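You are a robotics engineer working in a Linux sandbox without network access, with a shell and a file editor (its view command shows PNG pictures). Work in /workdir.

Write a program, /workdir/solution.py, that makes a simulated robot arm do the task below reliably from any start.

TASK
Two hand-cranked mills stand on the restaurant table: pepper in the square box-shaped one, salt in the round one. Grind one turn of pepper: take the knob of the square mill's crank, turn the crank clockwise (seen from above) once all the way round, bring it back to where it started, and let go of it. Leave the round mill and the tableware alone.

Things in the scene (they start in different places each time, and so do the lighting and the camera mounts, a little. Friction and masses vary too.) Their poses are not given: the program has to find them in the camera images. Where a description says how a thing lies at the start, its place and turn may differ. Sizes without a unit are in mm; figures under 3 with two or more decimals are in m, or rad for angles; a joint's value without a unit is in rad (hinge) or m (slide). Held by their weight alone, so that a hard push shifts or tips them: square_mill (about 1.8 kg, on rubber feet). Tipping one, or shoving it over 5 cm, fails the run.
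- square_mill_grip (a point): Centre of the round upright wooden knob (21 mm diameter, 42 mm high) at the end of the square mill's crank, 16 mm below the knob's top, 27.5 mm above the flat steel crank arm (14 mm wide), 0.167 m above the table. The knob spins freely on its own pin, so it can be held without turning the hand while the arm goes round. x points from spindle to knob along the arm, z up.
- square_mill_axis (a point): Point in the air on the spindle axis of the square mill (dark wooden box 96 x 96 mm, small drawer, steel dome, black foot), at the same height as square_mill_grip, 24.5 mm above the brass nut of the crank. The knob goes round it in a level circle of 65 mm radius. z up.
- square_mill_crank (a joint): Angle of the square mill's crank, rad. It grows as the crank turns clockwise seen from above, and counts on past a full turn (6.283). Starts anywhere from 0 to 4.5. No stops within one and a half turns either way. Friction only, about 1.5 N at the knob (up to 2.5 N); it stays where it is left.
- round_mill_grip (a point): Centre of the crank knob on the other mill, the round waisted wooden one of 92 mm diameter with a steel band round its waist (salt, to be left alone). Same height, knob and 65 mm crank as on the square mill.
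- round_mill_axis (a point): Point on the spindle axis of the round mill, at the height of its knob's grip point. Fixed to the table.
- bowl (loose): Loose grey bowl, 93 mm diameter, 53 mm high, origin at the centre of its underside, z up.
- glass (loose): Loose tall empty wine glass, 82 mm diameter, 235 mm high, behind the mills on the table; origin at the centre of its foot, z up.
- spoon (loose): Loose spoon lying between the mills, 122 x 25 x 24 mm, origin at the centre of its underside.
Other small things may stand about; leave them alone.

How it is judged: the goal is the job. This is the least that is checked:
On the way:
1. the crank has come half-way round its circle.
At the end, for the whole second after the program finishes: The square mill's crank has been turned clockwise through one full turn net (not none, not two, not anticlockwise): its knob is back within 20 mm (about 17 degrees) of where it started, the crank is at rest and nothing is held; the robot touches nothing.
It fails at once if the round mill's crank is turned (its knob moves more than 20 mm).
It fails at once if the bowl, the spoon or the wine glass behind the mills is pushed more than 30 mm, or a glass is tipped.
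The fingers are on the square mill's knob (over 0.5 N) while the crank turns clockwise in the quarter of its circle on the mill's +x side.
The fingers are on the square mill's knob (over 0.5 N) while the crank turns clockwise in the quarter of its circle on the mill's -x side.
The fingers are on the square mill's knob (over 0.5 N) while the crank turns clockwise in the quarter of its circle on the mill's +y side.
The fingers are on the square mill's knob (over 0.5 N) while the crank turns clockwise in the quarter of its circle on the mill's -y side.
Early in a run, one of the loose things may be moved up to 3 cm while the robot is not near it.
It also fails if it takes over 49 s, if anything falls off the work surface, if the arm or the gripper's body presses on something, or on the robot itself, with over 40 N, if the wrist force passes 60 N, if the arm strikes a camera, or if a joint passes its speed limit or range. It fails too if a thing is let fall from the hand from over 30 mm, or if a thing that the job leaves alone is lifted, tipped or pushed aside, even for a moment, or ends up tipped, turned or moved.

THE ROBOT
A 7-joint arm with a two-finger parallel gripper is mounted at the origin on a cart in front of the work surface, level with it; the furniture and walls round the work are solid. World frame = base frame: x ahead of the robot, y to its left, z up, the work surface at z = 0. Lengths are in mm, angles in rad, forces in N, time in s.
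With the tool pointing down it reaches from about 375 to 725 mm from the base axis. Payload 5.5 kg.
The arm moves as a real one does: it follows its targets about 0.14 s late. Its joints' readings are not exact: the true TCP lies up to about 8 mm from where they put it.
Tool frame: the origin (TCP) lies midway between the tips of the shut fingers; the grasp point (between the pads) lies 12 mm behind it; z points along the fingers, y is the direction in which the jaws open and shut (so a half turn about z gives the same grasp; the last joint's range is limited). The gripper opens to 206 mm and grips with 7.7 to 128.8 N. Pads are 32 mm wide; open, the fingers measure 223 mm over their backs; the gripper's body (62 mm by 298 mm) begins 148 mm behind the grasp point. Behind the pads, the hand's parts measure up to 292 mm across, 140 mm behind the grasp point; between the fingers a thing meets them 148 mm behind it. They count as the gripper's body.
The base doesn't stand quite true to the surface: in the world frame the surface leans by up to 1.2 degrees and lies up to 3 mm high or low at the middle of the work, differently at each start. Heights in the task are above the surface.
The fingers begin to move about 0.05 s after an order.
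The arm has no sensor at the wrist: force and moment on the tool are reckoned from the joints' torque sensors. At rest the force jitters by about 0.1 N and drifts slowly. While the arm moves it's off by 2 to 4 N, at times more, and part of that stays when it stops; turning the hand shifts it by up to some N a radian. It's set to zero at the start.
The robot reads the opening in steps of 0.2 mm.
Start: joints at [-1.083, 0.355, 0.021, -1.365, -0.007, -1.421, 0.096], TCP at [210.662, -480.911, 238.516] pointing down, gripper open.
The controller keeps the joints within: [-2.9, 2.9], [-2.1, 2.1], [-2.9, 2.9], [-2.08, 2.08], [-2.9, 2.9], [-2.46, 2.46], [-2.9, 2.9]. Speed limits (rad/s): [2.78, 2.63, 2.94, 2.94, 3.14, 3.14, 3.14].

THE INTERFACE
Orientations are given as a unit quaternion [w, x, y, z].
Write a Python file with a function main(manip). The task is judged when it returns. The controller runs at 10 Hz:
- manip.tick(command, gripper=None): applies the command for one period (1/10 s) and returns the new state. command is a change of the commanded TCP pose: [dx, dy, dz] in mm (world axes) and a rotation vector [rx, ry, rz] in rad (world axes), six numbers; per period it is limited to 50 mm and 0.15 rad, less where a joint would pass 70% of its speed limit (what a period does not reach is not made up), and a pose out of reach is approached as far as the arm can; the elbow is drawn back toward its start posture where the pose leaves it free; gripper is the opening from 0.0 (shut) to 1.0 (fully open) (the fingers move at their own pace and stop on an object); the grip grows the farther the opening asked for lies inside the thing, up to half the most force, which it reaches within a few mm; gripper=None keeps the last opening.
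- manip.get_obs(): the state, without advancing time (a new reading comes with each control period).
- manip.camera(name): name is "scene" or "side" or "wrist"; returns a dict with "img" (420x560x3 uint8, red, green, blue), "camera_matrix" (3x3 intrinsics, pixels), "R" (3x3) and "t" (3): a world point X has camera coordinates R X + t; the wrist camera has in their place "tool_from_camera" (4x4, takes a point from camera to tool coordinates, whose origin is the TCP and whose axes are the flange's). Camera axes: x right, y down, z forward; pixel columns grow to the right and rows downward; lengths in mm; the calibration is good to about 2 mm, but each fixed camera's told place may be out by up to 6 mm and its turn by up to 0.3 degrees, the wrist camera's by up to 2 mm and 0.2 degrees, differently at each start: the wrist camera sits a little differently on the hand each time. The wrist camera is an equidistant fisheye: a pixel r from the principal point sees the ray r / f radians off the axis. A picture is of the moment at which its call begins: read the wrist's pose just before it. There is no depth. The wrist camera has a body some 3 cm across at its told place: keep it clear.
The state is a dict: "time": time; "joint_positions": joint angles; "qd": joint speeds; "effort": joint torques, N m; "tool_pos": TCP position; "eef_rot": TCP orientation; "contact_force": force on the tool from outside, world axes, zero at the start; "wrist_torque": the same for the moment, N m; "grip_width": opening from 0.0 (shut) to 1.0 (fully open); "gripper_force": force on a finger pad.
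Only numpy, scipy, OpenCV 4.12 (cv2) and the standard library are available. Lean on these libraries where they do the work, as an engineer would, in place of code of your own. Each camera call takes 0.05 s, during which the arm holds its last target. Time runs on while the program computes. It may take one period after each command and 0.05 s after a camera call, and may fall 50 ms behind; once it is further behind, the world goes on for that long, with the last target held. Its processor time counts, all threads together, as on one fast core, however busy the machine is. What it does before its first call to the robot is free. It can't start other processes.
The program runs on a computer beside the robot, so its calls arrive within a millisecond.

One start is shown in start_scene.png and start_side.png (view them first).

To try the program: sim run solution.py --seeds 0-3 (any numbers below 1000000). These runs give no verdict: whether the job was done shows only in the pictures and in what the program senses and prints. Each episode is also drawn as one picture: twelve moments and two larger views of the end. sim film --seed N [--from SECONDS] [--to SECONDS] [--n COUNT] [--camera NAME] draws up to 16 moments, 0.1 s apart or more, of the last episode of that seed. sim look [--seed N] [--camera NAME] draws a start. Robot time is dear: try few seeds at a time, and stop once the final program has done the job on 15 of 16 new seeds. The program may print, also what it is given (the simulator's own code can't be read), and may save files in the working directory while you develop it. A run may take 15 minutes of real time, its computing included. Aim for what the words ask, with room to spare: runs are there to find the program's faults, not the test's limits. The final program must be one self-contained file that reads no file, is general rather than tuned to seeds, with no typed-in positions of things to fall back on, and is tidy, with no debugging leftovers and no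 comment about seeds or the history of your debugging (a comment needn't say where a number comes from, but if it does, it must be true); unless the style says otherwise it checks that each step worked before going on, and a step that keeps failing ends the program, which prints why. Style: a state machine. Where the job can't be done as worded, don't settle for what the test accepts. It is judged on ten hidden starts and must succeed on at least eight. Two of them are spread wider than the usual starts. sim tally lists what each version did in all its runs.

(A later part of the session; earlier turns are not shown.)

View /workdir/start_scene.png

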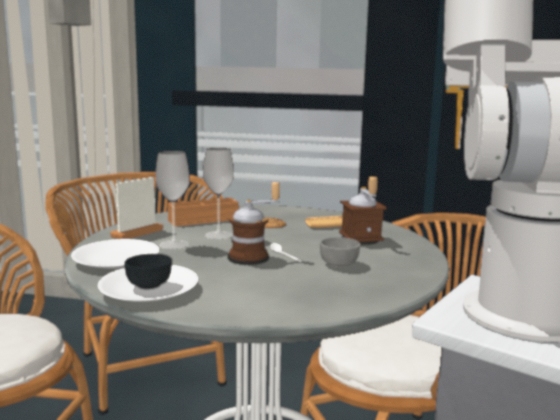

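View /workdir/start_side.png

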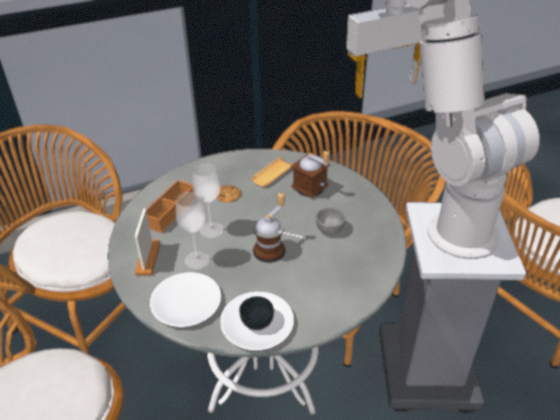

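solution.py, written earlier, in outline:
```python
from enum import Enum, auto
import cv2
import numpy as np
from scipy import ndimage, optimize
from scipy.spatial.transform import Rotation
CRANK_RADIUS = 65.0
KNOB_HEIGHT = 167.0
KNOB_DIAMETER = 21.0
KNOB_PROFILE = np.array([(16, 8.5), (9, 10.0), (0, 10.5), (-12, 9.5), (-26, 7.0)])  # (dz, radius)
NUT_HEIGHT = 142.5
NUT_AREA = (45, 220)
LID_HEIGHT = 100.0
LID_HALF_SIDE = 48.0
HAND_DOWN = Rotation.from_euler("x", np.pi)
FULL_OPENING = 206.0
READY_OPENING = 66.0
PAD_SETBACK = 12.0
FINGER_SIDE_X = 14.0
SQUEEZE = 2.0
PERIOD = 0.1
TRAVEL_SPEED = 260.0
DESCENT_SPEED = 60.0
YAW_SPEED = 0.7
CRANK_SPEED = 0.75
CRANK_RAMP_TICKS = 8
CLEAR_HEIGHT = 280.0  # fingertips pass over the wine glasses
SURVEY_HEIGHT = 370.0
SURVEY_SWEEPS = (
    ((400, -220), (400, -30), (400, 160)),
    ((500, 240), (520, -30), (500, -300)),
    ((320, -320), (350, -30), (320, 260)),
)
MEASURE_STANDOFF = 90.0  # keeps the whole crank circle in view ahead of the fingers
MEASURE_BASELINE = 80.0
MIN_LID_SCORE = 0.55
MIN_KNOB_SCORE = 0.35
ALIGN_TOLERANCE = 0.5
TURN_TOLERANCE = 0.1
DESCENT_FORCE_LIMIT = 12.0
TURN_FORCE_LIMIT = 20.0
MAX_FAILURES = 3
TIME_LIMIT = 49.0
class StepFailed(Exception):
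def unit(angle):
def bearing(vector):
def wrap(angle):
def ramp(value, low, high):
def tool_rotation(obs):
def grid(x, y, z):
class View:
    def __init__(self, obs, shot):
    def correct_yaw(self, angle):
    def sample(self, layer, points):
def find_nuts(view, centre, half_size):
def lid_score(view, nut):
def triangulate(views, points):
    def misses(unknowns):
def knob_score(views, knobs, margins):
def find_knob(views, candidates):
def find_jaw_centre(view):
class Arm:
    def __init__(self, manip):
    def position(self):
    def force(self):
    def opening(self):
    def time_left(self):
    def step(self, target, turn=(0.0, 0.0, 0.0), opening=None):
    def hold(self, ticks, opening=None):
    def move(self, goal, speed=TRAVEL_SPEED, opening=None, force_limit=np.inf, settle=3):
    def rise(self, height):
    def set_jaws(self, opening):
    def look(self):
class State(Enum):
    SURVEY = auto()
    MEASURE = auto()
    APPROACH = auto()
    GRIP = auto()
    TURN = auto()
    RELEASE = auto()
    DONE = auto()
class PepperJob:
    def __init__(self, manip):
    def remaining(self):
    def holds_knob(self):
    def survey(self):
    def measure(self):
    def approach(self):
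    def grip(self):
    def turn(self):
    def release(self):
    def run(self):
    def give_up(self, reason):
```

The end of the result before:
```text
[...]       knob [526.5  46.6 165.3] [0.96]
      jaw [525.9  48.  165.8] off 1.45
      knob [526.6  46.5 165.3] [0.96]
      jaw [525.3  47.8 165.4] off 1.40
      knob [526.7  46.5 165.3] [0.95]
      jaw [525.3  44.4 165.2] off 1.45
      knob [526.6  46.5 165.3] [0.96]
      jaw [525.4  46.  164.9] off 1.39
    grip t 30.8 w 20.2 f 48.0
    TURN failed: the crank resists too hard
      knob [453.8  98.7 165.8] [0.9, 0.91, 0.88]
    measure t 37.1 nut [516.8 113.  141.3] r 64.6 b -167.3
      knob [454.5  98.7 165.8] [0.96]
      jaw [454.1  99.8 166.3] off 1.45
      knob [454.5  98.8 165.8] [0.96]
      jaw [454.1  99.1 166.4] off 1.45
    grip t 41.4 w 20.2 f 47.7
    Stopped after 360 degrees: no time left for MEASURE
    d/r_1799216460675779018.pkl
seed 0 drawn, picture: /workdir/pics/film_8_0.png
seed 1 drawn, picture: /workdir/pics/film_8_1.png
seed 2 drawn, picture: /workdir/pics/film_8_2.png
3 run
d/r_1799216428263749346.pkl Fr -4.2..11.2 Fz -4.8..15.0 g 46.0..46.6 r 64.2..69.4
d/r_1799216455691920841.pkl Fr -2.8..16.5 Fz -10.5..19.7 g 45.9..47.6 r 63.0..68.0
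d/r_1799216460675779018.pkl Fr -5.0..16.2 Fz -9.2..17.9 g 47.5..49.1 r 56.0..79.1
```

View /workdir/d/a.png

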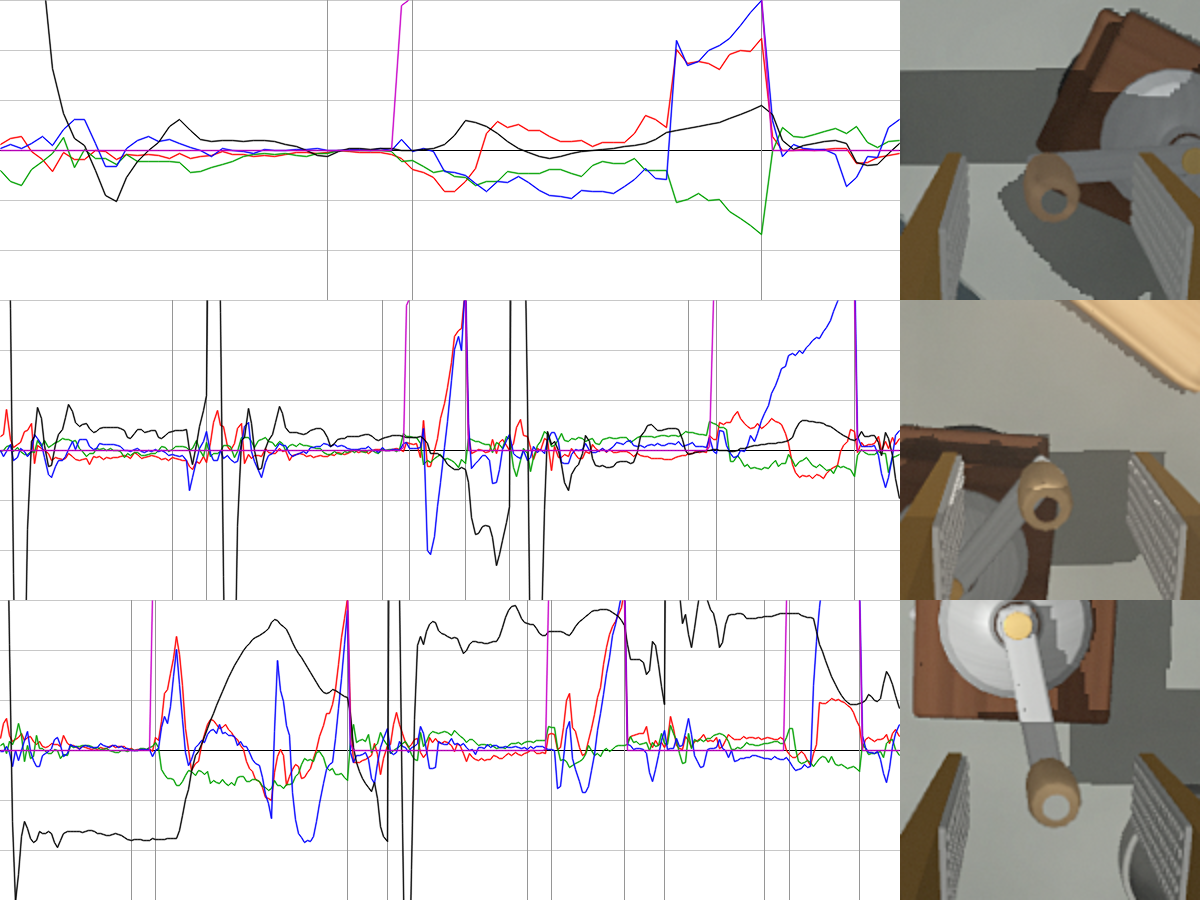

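```bash
cd /workdir; cat > dump.py <<'E'
import pickle,glob,sys,numpy as np
from solution import *
np.set_printoptions(precision=1,suppress=True,linewidth=200,floatmode='fixed',sign=' ')
D=pickle.load(open(sorted(glob.glob('d/r_*'))[int(sys.argv[1])],'rb'));a,b=map(float,sys.argv[2:4])
for s,T,o in D['log']:
    if a<=o['time']<=b: print(s[:4],'%.2f'%o['time'],T,o['tool_pos'],'F',o['contact_force'],'rot',(tool_rotation(o)*HAND_DOWN.inv()).as_rotvec()*1e3,'w %.1f g %.1f'%(o['grip_width']*206,o['gripper_force']),(o['qd']*100).round().astype(int))
E
python3 dump.py 0 11 16.9; echo; python3 dump.py 1 21.3 27.2; sim film --seed 0 --from 13.5 --to 18 --n 12 --camera scene
```

```text
appr 11.00 [ 424.8  275.9  200.6] [ 425.5  275.3  205.2] F [-6.3 -2.1  0.1] rot [ 0.2 -2.5 -0.2] w 66.0 g 0.0 [ 3  2 -4  0  1  5 -1]
appr 11.10 [ 424.8  275.9  195.6] [ 427.2  276.9  203.8] F [-6.4 -2.3  0.3] rot [ 2.9 -5.4 -0.2] w 66.0 g 0.0 [ 3  3 -4 -2  1 10 -1]
appr 11.20 [ 424.8  275.9  189.3] [ 427.9  277.6  199.6] F [-6.5 -1.8 -0.1] rot [ 3.9 -6.4 -0.1] w 66.0 g 0.0 [  3   4  -5 -11   1  13  -1]
appr 11.30 [ 424.8  275.9  182.4] [ 426.3  276.5  192.5] F [-7.5 -2.4 -0.5] rot [ 1.8 -3.5 -0.1] w 66.0 g 0.0 [  4   5  -5 -15   1  16  -1]
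appr 11.40 [ 424.8  275.9  175.4] [ 425.0  275.5  184.7] F [-7.3 -2.2 -0.8] rot [-0.2 -0.9 -0.0] w 66.0 g 0.0 [  3   6  -5 -14   1  18  -1]
appr 11.50 [ 424.8  275.9  169.2] [ 424.7  275.3  177.5] F [-7.0 -2.1 -1.3] rot [-0.6 -0.3 -0.0] w 66.0 g 0.0 [  3   6  -5 -11   1  17  -1]
appr 11.60 [ 424.8  275.9  164.2] [ 424.8  275.4  171.2] F [-6.7 -1.7 -0.6] rot [-0.5 -0.5  0.0] w 66.0 g 0.0 [  3   5  -4 -10   1  15  -1]
appr 11.70 [ 424.8  275.9  161.0] [ 424.8  275.4  166.0] F [-6.4 -1.9 -0.8] rot [-0.5 -0.4 -0.0] w 66.0 g 0.0 [ 3  4 -4 -7  1 11 -1]
appr 11.80 [ 424.8  275.9  159.9] [ 424.7  275.3  162.3] F [-5.8 -1.9 -0.9] rot [-0.6 -0.2 -0.0] w 66.0 g 0.0 [ 2  3 -3 -4  1  7 -1]
appr 11.90 [ 424.8  275.9  159.9] [ 424.7  275.3  160.6] F [-5.6 -2.1 -1.1] rot [-0.5 -0.3 -0.0] w 66.0 g 0.0 [ 2  1 -3 -1  1  2 -1]
appr 12.00 [ 424.8  275.9  159.9] [ 424.8  275.4  160.3] F [-5.5 -2.0 -0.7] rot [-0.2 -0.7 -0.0] w 66.0 g 0.0 [ 2  0 -2  0  1  0 -1]
appr 12.10 [ 424.8  275.9  159.9] [ 424.6  275.3  160.2] F [-5.6 -2.1 -0.7] rot [-0.3 -0.6 -0.0] w 66.0 g 0.0 [ 2  0 -2  0  1  0 -1]
appr 12.25 [ 424.8  275.7  159.9] [ 424.3  274.9  159.9] F [-5.6 -1.9 -0.7] rot [-0.8 -0.1 -0.1] w 66.0 g 0.0 [ 1  0 -1  0  1  0 -1]
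appr 12.35 [ 424.8  275.2  159.9] [ 424.1  274.7  159.8] F [-5.7 -1.7 -0.7] rot [-1.0  0.3  0.1] w 66.0 g 0.0 [ 1  0 -2  0  1  0 -1]
appr 12.45 [ 424.8  275.0  159.9] [ 424.0  274.3  159.7] F [-5.8 -1.8 -0.7] rot [-1.2  0.5  0.0] w 66.0 g 0.0 [ 1  0 -3  0  1  0 -1]
appr 12.55 [ 424.8  275.0  159.9] [ 424.0  273.8  159.7] F [-5.5 -1.8 -0.5] rot [-1.4  0.7 -0.2] w 66.0 g 0.0 [ 1  0 -2  0  1  0 -1]
appr 12.65 [ 424.8  275.0  159.9] [ 423.9  273.7  159.6] F [-5.5 -1.7 -0.7] rot [-1.5  0.7 -0.3] w 66.0 g 0.0 [ 2  0 -2  1  1  0 -1]
grip 12.80 [ 424.8  275.0  159.9] [ 424.6  274.3  160.0] F [-5.2 -1.4 -0.7] rot [-0.6 -0.3 -0.0] w 60.4 g 0.0 [ 1  0 -1  1  1  0  0]
grip 12.90 [ 424.8  275.0  159.9] [ 424.8  274.5  160.2] F [-5.3 -1.6 -0.7] rot [-0.2 -0.7  0.1] w 38.2 g 0.0 [ 1  0 -2  1  1  0 -1]
grip 13.00 [ 424.8  275.0  159.9] [ 424.8  274.5  160.2] F [-5.3 -1.7 -0.7] rot [-0.1 -0.8 -0.0] w 28.4 g 0.0 [ 1  0 -2  0  1  0 -1]
grip 13.10 [ 424.8  275.0  159.9] [ 424.9  274.5  160.2] F [-5.3 -1.7 -0.7] rot [-0.1 -0.9 -0.1] w 27.2 g 0.0 [ 1  0 -2  1  1  0 -1]
grip 13.20 [ 424.8  275.0  159.9] [ 424.9  274.6  160.3] F [-5.3 -1.7 -0.6] rot [-0.0 -1.0 -0.1] w 27.0 g 0.0 [ 1  0 -2  1  1  0 -1]
grip 13.30 [ 424.8  275.0  159.9] [ 425.0  274.6  160.3] F [-5.4 -1.9 -0.8] rot [ 0.0 -1.1 -0.0] w 22.7 g 0.0 [ 1  0 -1  0  1  0  0]
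grip 13.40 [ 424.8  275.0  159.9] [ 425.0  274.4  160.2] F [-6.3 -2.4  0.4] rot [-0.3 -1.1 -0.1] w 20.2 g 43.3 [ 1  0 -2  0  1  0 -1]
grip 13.50 [ 424.8  275.0  159.9] [ 425.0  274.4  160.3] F [-6.2 -3.5 -0.9] rot [-0.1 -1.1 -0.2] w 20.0 g 46.1 [ 1  0 -1  0  0  0 -1]
turn 13.60 [ 425.4  275.0  159.9] [ 425.1  274.5  160.2] F [-6.7 -3.7 -0.6] rot [-0.1 -1.1 -0.2] w 20.0 g 46.1 [ 1  1 -1  1  1  0 -1]
turn 13.70 [ 426.7  275.0  160.0] [ 425.5  274.7  160.2] F [-7.3 -4.3 -0.9] rot [ 0.2 -1.3  0.0] w 20.0 g 46.1 [ 0  1 -1  2  0  0 -1]
turn 13.80 [ 428.6  275.0  160.0] [ 426.8  275.1  160.2] F [-7.1 -5.6 -2.9] rot [ 0.6 -2.1  0.7] w 20.0 g 46.1 [ 0  3 -1  4  0  0 -2]
turn 13.90 [ 431.0  274.9  160.1] [ 428.6  276.1  160.2] F [-7.8 -5.7 -3.0] rot [ 1.3 -3.2  2.3] w 20.0 g 46.0 [ 0  4  0  5  0  0 -3]
turn 14.00 [ 434.1  274.7  160.1] [ 430.6  277.5  160.3] F [-8.0 -4.5 -3.3] rot [ 2.2 -4.0  4.7] w 20.0 g 46.1 [-2  4  0  7  1 -4 -3]
turn 14.10 [ 437.7  274.3  160.1] [ 432.8  277.3  160.4] F [-8.9 -3.1 -4.1] rot [ 1.7 -2.7  4.8] w 20.0 g 46.1 [-5  5  0  8  0 -4 -4]
turn 14.20 [ 441.9  273.6  160.2] [ 436.7  276.6  160.5] F [-8.2  0.6 -4.8] rot [ 2.3 -2.7  3.1] w 20.0 g 46.2 [-7  6  0  9  0 -3 -5]
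turn 14.30 [ 446.7  272.5  160.2] [ 441.4  275.2  160.8] F [-7.9  1.9 -3.9] rot [ 2.4 -2.8  1.2] w 20.0 g 46.3 [-8  6  0 10  0 -4 -6]
turn 14.40 [ 451.3  271.0  160.2] [ 446.1  273.4  160.8] F [-6.8  1.3 -3.9] rot [ 2.1 -2.4 -0.6] w 20.0 g 46.3 [-9  7  0 10  0 -4 -7]
turn 14.50 [ 455.8  269.2  160.2] [ 450.8  271.3  160.8] F [-6.7  1.8 -3.4] rot [ 1.7 -1.9 -2.0] w 20.0 g 46.3 [-8  6  0 10  0 -4 -7]
turn 14.60 [ 460.2  267.1  160.2] [ 455.3  269.1  160.7] F [-6.7  1.3 -4.0] rot [ 1.4 -1.4 -2.8] w 20.0 g 46.3 [-8  6  0  9  0 -4 -8]
turn 14.70 [ 464.4  264.6  160.2] [ 459.5  266.7  160.7] F [-6.4  1.4 -4.8] rot [ 1.0 -1.0 -3.3] w 20.0 g 46.3 [-8  5  0  8  0 -3 -8]
turn 14.80 [ 468.5  261.9  160.2] [ 463.5  264.2  160.6] F [-6.2  0.7 -5.3] rot [ 0.9 -0.7 -3.4] w 20.0 g 46.3 [-8  5  1  7  0 -3 -8]
turn 14.90 [ 472.2  258.8  160.2] [ 467.2  262.0  160.5] F [-6.3  0.4 -5.4] rot [ 1.0 -0.1 -2.4] w 20.0 g 46.3 [-8  4  1  7  0 -2 -8]
turn 15.00 [ 475.8  255.5  160.2] [ 470.8  259.6  160.5] F [-6.5  0.8 -5.5] rot [ 1.3  0.2 -1.4] w 20.0 g 46.2 [-9  4  0  6  0 -2 -9]
turn 15.10 [ 479.1  251.9  160.2] [ 474.5  256.5  160.5] F [-6.5  1.1 -4.7] rot [ 1.4 -0.1 -1.0] w 20.0 g 46.3 [-9  3  0  5 -1 -2 -9]
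turn 15.20 [ 482.1  248.1  160.2] [ 478.2  252.8  160.6] F [-6.1 -0.0 -4.9] rot [ 0.8 -0.8 -0.4] w 20.0 g 46.3 [-9  3  0  4  0 -1 -9]
turn 15.30 [ 484.9  244.1  160.2] [ 481.3  249.2  160.6] F [-5.4 -0.0 -4.9] rot [ 0.7 -0.9  0.2] w 20.0 g 46.3 [-9  2  0  3  0 -1 -9]
turn 15.40 [ 487.3  239.9  160.3] [ 484.1  245.6  160.6] F [-5.4  0.1 -5.0] rot [ 0.7 -1.0  0.9] w 20.0 g 46.3 [-8  1  0  2  0 -1 -9]
turn 15.50 [ 489.4  235.5  160.3] [ 486.6  241.8  160.6] F [-5.3  0.2 -4.4] rot [ 0.8 -1.1  1.8] w 20.0 g 46.4 [-8  1  0  1  0  0 -9]
turn 15.60 [ 491.1  230.9  160.3] [ 488.8  237.9  160.6] F [-4.1  0.1 -3.7] rot [ 0.9 -1.2  3.0] w 20.0 g 46.4 [-8  0  0  0  0  0 -9]
turn 15.70 [ 492.6  226.3  160.3] [ 490.8  233.8  160.7] F [-2.8  1.8 -2.5] rot [ 0.7 -1.4  4.0] w 20.0 g 46.4 [-8  0 -2  0  0  0 -9]
turn 15.80 [ 493.6  221.6  160.3] [ 493.0  228.4  160.8] F [-2.9  1.4 -3.6] rot [-0.3 -2.0  3.0] w 20.0 g 46.4 [-8  0 -3  0  0  0 -9]
turn 15.90 [ 494.4  216.7  160.3] [ 495.2  222.7  161.0] F [-3.4  1.1 -3.7] rot [-1.7 -2.5  1.7] w 20.0 g 46.4 [-8  0 -3 -1  0  0 -9]
turn 16.00 [ 494.7  211.9  160.3] [ 496.3  217.2  160.6] F [  4.2   4.9  10.2] rot [-3.4 -1.6  1.4] w 20.0 g 46.6 [-7 -1 -2 -2  0  0 -9]
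turn 16.10 [ 494.7  207.0  160.3] [ 496.8  212.0  160.5] F [ 3.2  3.9  7.7] rot [-4.7 -1.0  1.8] w 20.0 g 46.5 [-7 -3 -2 -4  0  2 -9]
turn 16.20 [ 494.3  202.2  160.3] [ 497.0  206.7  160.5] F [ 3.8  2.5  8.1] rot [-5.6 -1.1  2.0] w 20.0 g 46.5 [-6 -4 -3 -6  1  2 -9]
turn 16.30 [ 493.6  197.4  160.3] [ 496.8  201.8  160.5] F [ 3.9  2.6  9.2] rot [-5.4 -1.2  1.8] w 20.0 g 46.5 [-6 -4 -3 -6  1  2 -9]
turn 16.40 [ 492.5  192.6  160.3] [ 496.3  196.9  160.6] F [ 3.6  1.9  9.7] rot [-5.5 -1.4  1.8] w 20.0 g 46.5 [-5 -5 -3 -7  1  3 -8]
turn 16.50 [ 491.1  188.0  160.3] [ 495.6  192.1  160.8] F [  5.6   2.1  10.4] rot [-5.5 -1.8  1.7] w 20.0 g 46.5 [-5 -5 -3 -8  1  3 -8]
turn 16.60 [ 489.3  183.5  160.3] [ 494.5  187.3  160.9] F [  6.4   1.8  11.7] rot [-5.5 -2.4  1.7] w 20.0 g 46.5 [-4 -6 -3 -9  1  3 -8]
turn 16.70 [ 487.1  179.1  160.3] [ 493.2  182.7  161.1] F [  6.8   1.7  13.0] rot [-5.5 -3.1  1.6] w 20.0 g 46.5 [-4 -6 -3 -9  1  4 -7]
turn 16.80 [ 484.7  174.9  160.3] [ 491.7  178.2  161.3] F [  8.5   1.1  14.2] rot [-5.5 -4.0  1.6] w 20.0 g 46.5 [ -3  -7  -3 -10   1   4  -7]
rele 16.90 [ 484.7  174.9  160.3] [ 488.3  174.0  161.0] F [-4.1 -2.0  2.2] rot [-5.8 -1.7  0.7] w 25.6 g 0.0 [ -2  -4  -2 -12   4   0  -4]

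appr 21.35 [ 520.5 -190.5  199.7] [ 519.7 -191.1  200.6] F [ 2.2  4.0 -0.3] rot [-0.7  0.6  0.1] w 66.0 g 0.0 [ 0  0  0  0  1  1  0]
appr 21.45 [ 520.5 -190.5  198.6] [ 520.3 -191.1  200.6] F [ 2.1  4.1 -0.1] rot [-0.6 -0.6  0.0] w 66.0 g 0.0 [ 0  0  0  0  0  2  0]
appr 21.55 [ 520.5 -190.5  195.4] [ 521.6 -191.3  200.4] F [ 2.0  4.5  0.3] rot [-1.1 -3.4  0.0] w 66.0 g 0.0 [ 0  1  0  0  0  5  0]
appr 21.65 [ 520.5 -190.5  190.4] [ 523.3 -191.7  198.7] F [ 2.6  4.1  0.9] rot [-1.6 -6.4  0.0] w 66.0 g 0.0 [ 1  2 -1 -6  0  9  0]
appr 21.75 [ 520.5 -190.5  184.2] [ 522.5 -191.5  193.6] F [ 2.3  4.3  0.7] rot [-1.2 -4.8 -0.1] w 66.0 g 0.0 [  1   3  -1 -13   1  13   0]
appr 21.85 [ 520.5 -190.5  177.2] [ 521.0 -191.0  186.5] F [ 2.2  5.0  0.7] rot [-0.3 -1.8 -0.0] w 66.0 g 0.0 [  1   4  -1 -14   1  16   0]
appr 21.95 [ 520.5 -190.5  170.2] [ 520.4 -190.7  179.3] F [ 1.4  4.2 -0.1] rot [ 0.1 -0.3  0.0] w 66.0 g 0.0 [  1   5  -1 -13   1  17   0]
appr 22.05 [ 520.5 -190.5  164.0] [ 520.4 -190.7  172.3] F [ 1.9  4.2 -0.4] rot [ 0.2 -0.2  0.1] w 66.0 g 0.0 [  1   5  -1 -12   1  17   0]
appr 22.15 [ 520.5 -190.5  159.0] [ 520.4 -190.7  166.0] F [ 1.9  4.5 -0.2] rot [ 0.2 -0.2  0.0] w 66.0 g 0.0 [  1   4  -1 -10   1  15   0]
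appr 22.25 [ 520.5 -190.5  155.8] [ 520.3 -190.7  160.7] F [ 2.1  4.2 -0.1] rot [ 0.2 -0.0 -0.0] w 66.0 g 0.0 [ 0  3 -1 -8  0 11  0]
appr 22.35 [ 520.5 -190.5  154.7] [ 520.2 -190.7  157.0] F [ 1.9  4.3  0.1] rot [ 0.3  0.1 -0.0] w 66.0 g 0.0 [ 0  2  0 -5  0  6  0]
appr 22.45 [ 520.5 -190.5  154.7] [ 520.3 -190.8  155.4] F [ 1.7  4.3 -0.1] rot [ 0.2 -0.2 -0.0] w 66.0 g 0.0 [ 0  0  0 -1  0  2  0]
appr 22.55 [ 520.5 -190.5  154.7] [ 520.7 -190.8  155.2] F [ 1.8  4.4  0.5] rot [ 0.0 -1.0 -0.0] w 66.0 g 0.0 [ 0  0  0  0  0  1  0]
appr 22.65 [ 520.5 -190.5  154.7] [ 520.8 -190.9  155.2] F [ 1.6  4.5  0.5] rot [-0.1 -1.2 -0.0] w 66.0 g 0.0 [ 0  0  0  0  0  0  0]
appr 22.80 [ 520.5 -191.4  154.7] [ 520.8 -190.9  155.2] F [ 1.6  4.6  0.6] rot [-0.1 -1.3 -0.0] w 66.0 g 0.0 [ 0  0  0  0  0  0  0]
appr 22.90 [ 520.5 -193.4  154.7] [ 520.8 -190.9  155.2] F [ 1.8  4.6  0.6] rot [-0.1 -1.3  1.3] w 66.0 g 0.0 [ 0  0  0  0  0  0 -2]
appr 23.00 [ 520.5 -194.4  154.7] [ 520.7 -190.9  154.8] F [ 1.6  5.0  0.9] rot [ 0.1 -0.7  3.6] w 66.0 g 0.0 [-1  1  0  0  0  0 -2]
appr 23.10 [ 520.5 -194.4  154.7] [ 520.1 -191.9  154.2] F [ 1.5  5.2  0.8] rot [ 0.4  0.5  3.4] w 66.0 g 0.0 [-3  1  0  0  0  0 -1]
appr 23.20 [ 520.5 -194.4  154.7] [ 519.6 -193.1  153.8] F [ 1.7  5.2  0.6] rot [ 0.6  1.1  1.5] w 66.0 g 0.0 [-2  0  0  1  0  0  0]
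appr 23.35 [ 520.5 -194.8  154.7] [ 520.2 -194.7  154.5] F [ 1.7  4.9  0.8] rot [ 0.1 -0.7 -0.7] w 66.0 g 0.0 [-1  0  0  2  0  0  0]
appr 23.45 [ 520.5 -195.6  154.7] [ 520.7 -195.5  154.9] F [ 2.0  5.2  0.6] rot [-0.2 -2.0 -1.3] w 66.0 g 0.0 [-1  0  0  1  0  0 -1]
appr 23.55 [ 520.5 -196.0  154.7] [ 521.0 -196.4  155.3] F [ 1.9  5.3  0.7] rot [-0.5 -3.0 -1.8] w 66.0 g 0.0 [-2  0  0  1  0  0 -1]
appr 23.65 [ 520.5 -196.0  154.7] [ 521.1 -197.2  155.3] F [ 1.8  5.0  0.6] rot [-0.6 -3.2 -2.5] w 66.0 g 0.0 [-1  1  0  0  0  0  0]
appr 23.75 [ 520.5 -196.0  154.7] [ 521.2 -197.1  155.1] F [ 1.9  5.1  0.4] rot [-0.2 -3.1 -2.1] w 66.0 g 0.0 [ 0  0  1  0  0  0  0]
appr 23.90 [ 520.5 -195.4  154.7] [ 521.1 -196.2  154.9] F [ 2.1  5.0  0.3] rot [ 0.8 -2.2 -0.9] w 66.0 g 0.0 [ 0  0  0  0  0 -1  0]
appr 24.00 [ 520.5 -194.3  154.7] [ 521.1 -196.0  154.9] F [ 2.2  5.1  0.3] rot [ 1.0 -2.0 -0.7] w 66.0 g 0.0 [ 0  0  0  0  0  0  0]
appr 24.10 [ 520.5 -193.8  154.7] [ 521.1 -196.0  154.9] F [ 2.0  4.8  0.3] rot [ 1.0 -2.0 -1.1] w 66.0 g 0.0 [ 0  0  0  0  0  0  3]
appr 24.20 [ 520.5 -193.8  154.7] [ 521.2 -195.9  154.9] F [ 2.1  5.0  0.4] rot [ 1.1 -2.0 -2.7] w 66.0 g 0.0 [ 0  0  0  0  0  0  1]
appr 24.30 [ 520.5 -193.8  154.7] [ 521.2 -195.8  154.9] F [ 2.1  5.1  0.4] rot [ 1.0 -2.0 -3.3] w 66.0 g 0.0 [ 0  0  0  0 -1  0  1]
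appr 24.45 [ 520.5 -193.5  154.7] [ 521.2 -195.9  154.9] F [ 1.9  4.9  0.6] rot [ 0.2 -1.7 -2.9] w 66.0 g 0.0 [ 1  0  0  0  0  0  0]
appr 24.55 [ 520.5 -193.0  154.7] [ 520.9 -195.0  154.6] F [ 2.2  4.9  0.2] rot [ 0.4 -0.7 -1.9] w 66.0 g 0.0 [ 2  0  0 -2  0  0  1]
appr 24.65 [ 520.5 -192.7  154.7] [ 520.4 -193.8  154.0] F [ 2.3  5.2  0.2] rot [ 0.8  0.9 -0.8] w 66.0 g 0.0 [ 2  0  0 -1  0  0  1]
appr 24.75 [ 520.5 -192.7  154.7] [ 520.1 -193.0  153.8] F [ 2.2  5.3  0.0] rot [ 0.9  1.6 -0.0] w 66.0 g 0.0 [ 1 -1  0 -1  0  0  0]
appr 24.85 [ 520.5 -192.7  154.7] [ 520.3 -192.8  154.3] F [ 2.3  4.9  0.5] rot [ 0.6  0.8  0.2] w 66.0 g 0.0 [ 0 -1  0  0  0  0  0]
grip 24.95 [ 520.5 -192.7  154.7] [ 520.4 -192.9  154.8] F [ 2.2  4.9  0.3] rot [ 0.3 -0.0  0.2] w 60.4 g 0.0 [ 0 -1  0  0  0  0  0]
grip 25.05 [ 520.5 -192.7  154.7] [ 520.5 -192.9  155.1] F [ 2.2  4.8  0.2] rot [ 0.1 -0.5  0.2] w 38.2 g 0.0 [ 0  0  0  0  0  0  0]
grip 25.15 [ 520.5 -192.7  154.7] [ 520.6 -192.9  155.1] F [ 2.3  4.9  0.3] rot [ 0.1 -0.6  0.3] w 28.4 g 0.0 [ 0  0  0  0  0  0  0]
grip 25.25 [ 520.5 -192.7  154.7] [ 520.6 -192.9  155.2] F [ 2.4  5.1  0.3] rot [ 0.1 -0.6  0.3] w 27.2 g 0.0 [ 0  0  0  0  0  0  0]
grip 25.35 [ 520.5 -192.7  154.7] [ 520.6 -192.8  155.2] F [ 2.3  4.9  0.2] rot [ 0.1 -0.7  0.4] w 27.0 g 0.0 [ 0  0  0  0  0  0  0]
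grip 25.45 [ 520.5 -192.7  154.7] [ 520.5 -192.9  155.1] F [ 2.5  3.3  0.9] rot [-0.0 -0.5  0.5] w 22.7 g 0.8 [ 0  0  0  0 -1  0  0]
grip 25.55 [ 520.5 -192.7  154.7] [ 520.4 -193.0  155.2] F [ 3.3  3.7  1.0] rot [-0.3 -0.4  0.6] w 20.2 g 43.3 [ 0  0  0  0  0  0  0]
grip 25.65 [ 520.5 -192.7  154.7] [ 520.4 -193.0  155.2] F [ 3.1  3.8  0.4] rot [-0.3 -0.4  0.6] w 20.0 g 45.9 [ 0  0  0  0  0  0  0]
turn 25.75 [ 520.5 -193.3  154.7] [ 520.4 -193.0  155.2] F [ 3.1  3.8  0.4] rot [-0.3 -0.4  0.6] w 20.0 g 45.9 [ 0  0  0  0  0  0  0]
turn 25.85 [ 520.6 -194.6  154.8] [ 520.4 -193.0  155.2] F [ 3.2  3.8  0.4] rot [-0.3 -0.4  0.6] w 20.0 g 45.9 [ 0  0  0  0  0  0  0]
turn 25.95 [ 520.6 -196.5  154.9] [ 520.5 -192.8  155.1] F [ 1.7  4.1  0.5] rot [-0.1 -0.4  1.6] w 20.0 g 45.9 [-1  0  1  0  0  0 -4]
turn 26.05 [ 520.5 -198.9  154.9] [ 520.4 -193.5  155.1] F [ 4.8  7.0  2.4] rot [ 0.2 -0.6  3.8] w 20.0 g 45.9 [-4  0  1  1  0  0 -4]
turn 26.15 [ 520.3 -202.0  155.0] [ 520.4 -196.1  155.7] F [ 0.5  5.7 -9.8] rot [-0.0 -2.0  3.5] w 20.0 g 45.9 [-6  0  0  3  0 -2 -5]
turn 26.25 [ 519.9 -205.6  155.0] [ 520.0 -200.0  156.4] F [  0.5   6.0 -10.2] rot [-0.1 -2.3  1.9] w 20.0 g 45.9 [-7  3  0  5  0 -2 -6]
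turn 26.35 [ 519.1 -209.8  155.1] [ 520.2 -204.4  156.3] F [ 2.2  5.8 -8.4] rot [-0.2 -2.9  0.7] w 20.0 g 45.9 [-8  4  0  5  0 -1 -7]
turn 26.45 [ 517.9 -214.6  155.1] [ 520.3 -208.9  156.1] F [ 3.5  5.6 -5.4] rot [-0.3 -3.4  0.4] w 20.0 g 45.9 [-8  3  0  4  0 -1 -8]
turn 26.55 [ 516.4 -219.2  155.1] [ 519.7 -213.6  156.0] F [ 5.4  5.1 -3.0] rot [-0.4 -3.7  0.6] w 20.0 g 45.9 [-8  2  0  3  0 -1 -9]
turn 26.65 [ 514.5 -223.7  155.1] [ 518.6 -218.2  156.1] F [ 7.0  5.0  0.5] rot [-0.6 -4.1  1.0] w 20.0 g 45.9 [-8  1  0  1  0  0 -9]
turn 26.75 [ 512.3 -228.0  155.1] [ 517.2 -222.6  156.2] F [ 8.5  4.2  3.1] rot [-0.7 -4.5  1.7] w 20.0 g 45.9 [-8  0  0  0  0  0 -9]
turn 26.85 [ 509.7 -232.2  155.1] [ 515.7 -226.8  156.3] F [ 10.9   3.2   7.2] rot [-0.9 -4.9  2.7] w 20.0 g 46.0 [-8  0  0  0  0  0 -9]
turn 26.95 [ 506.9 -236.1  155.1] [ 513.9 -230.9  156.4] F [ 13.2   1.8  10.3] rot [-1.0 -5.0  3.8] w 20.0 g 46.0 [-8  0  0  0  0  0 -9]
turn 27.05 [ 503.8 -239.9  155.1] [ 512.2 -234.8  156.4] F [ 13.7   1.2  11.6] rot [-1.1 -5.0  5.2] w 20.0 g 46.0 [-7  0  0  0  0  0 -9]
turn 27.15 [ 500.4 -243.4  155.2] [ 509.9 -239.2  156.4] F [13.1 -0.5 10.2] rot [-1.7 -4.7  5.7] w 20.0 g 46.0 [-7  0 -2 -1  0  0 -9]
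picture: /workdir/pics/part_0_0.png
```

View /workdir/pics/part_0_0.png

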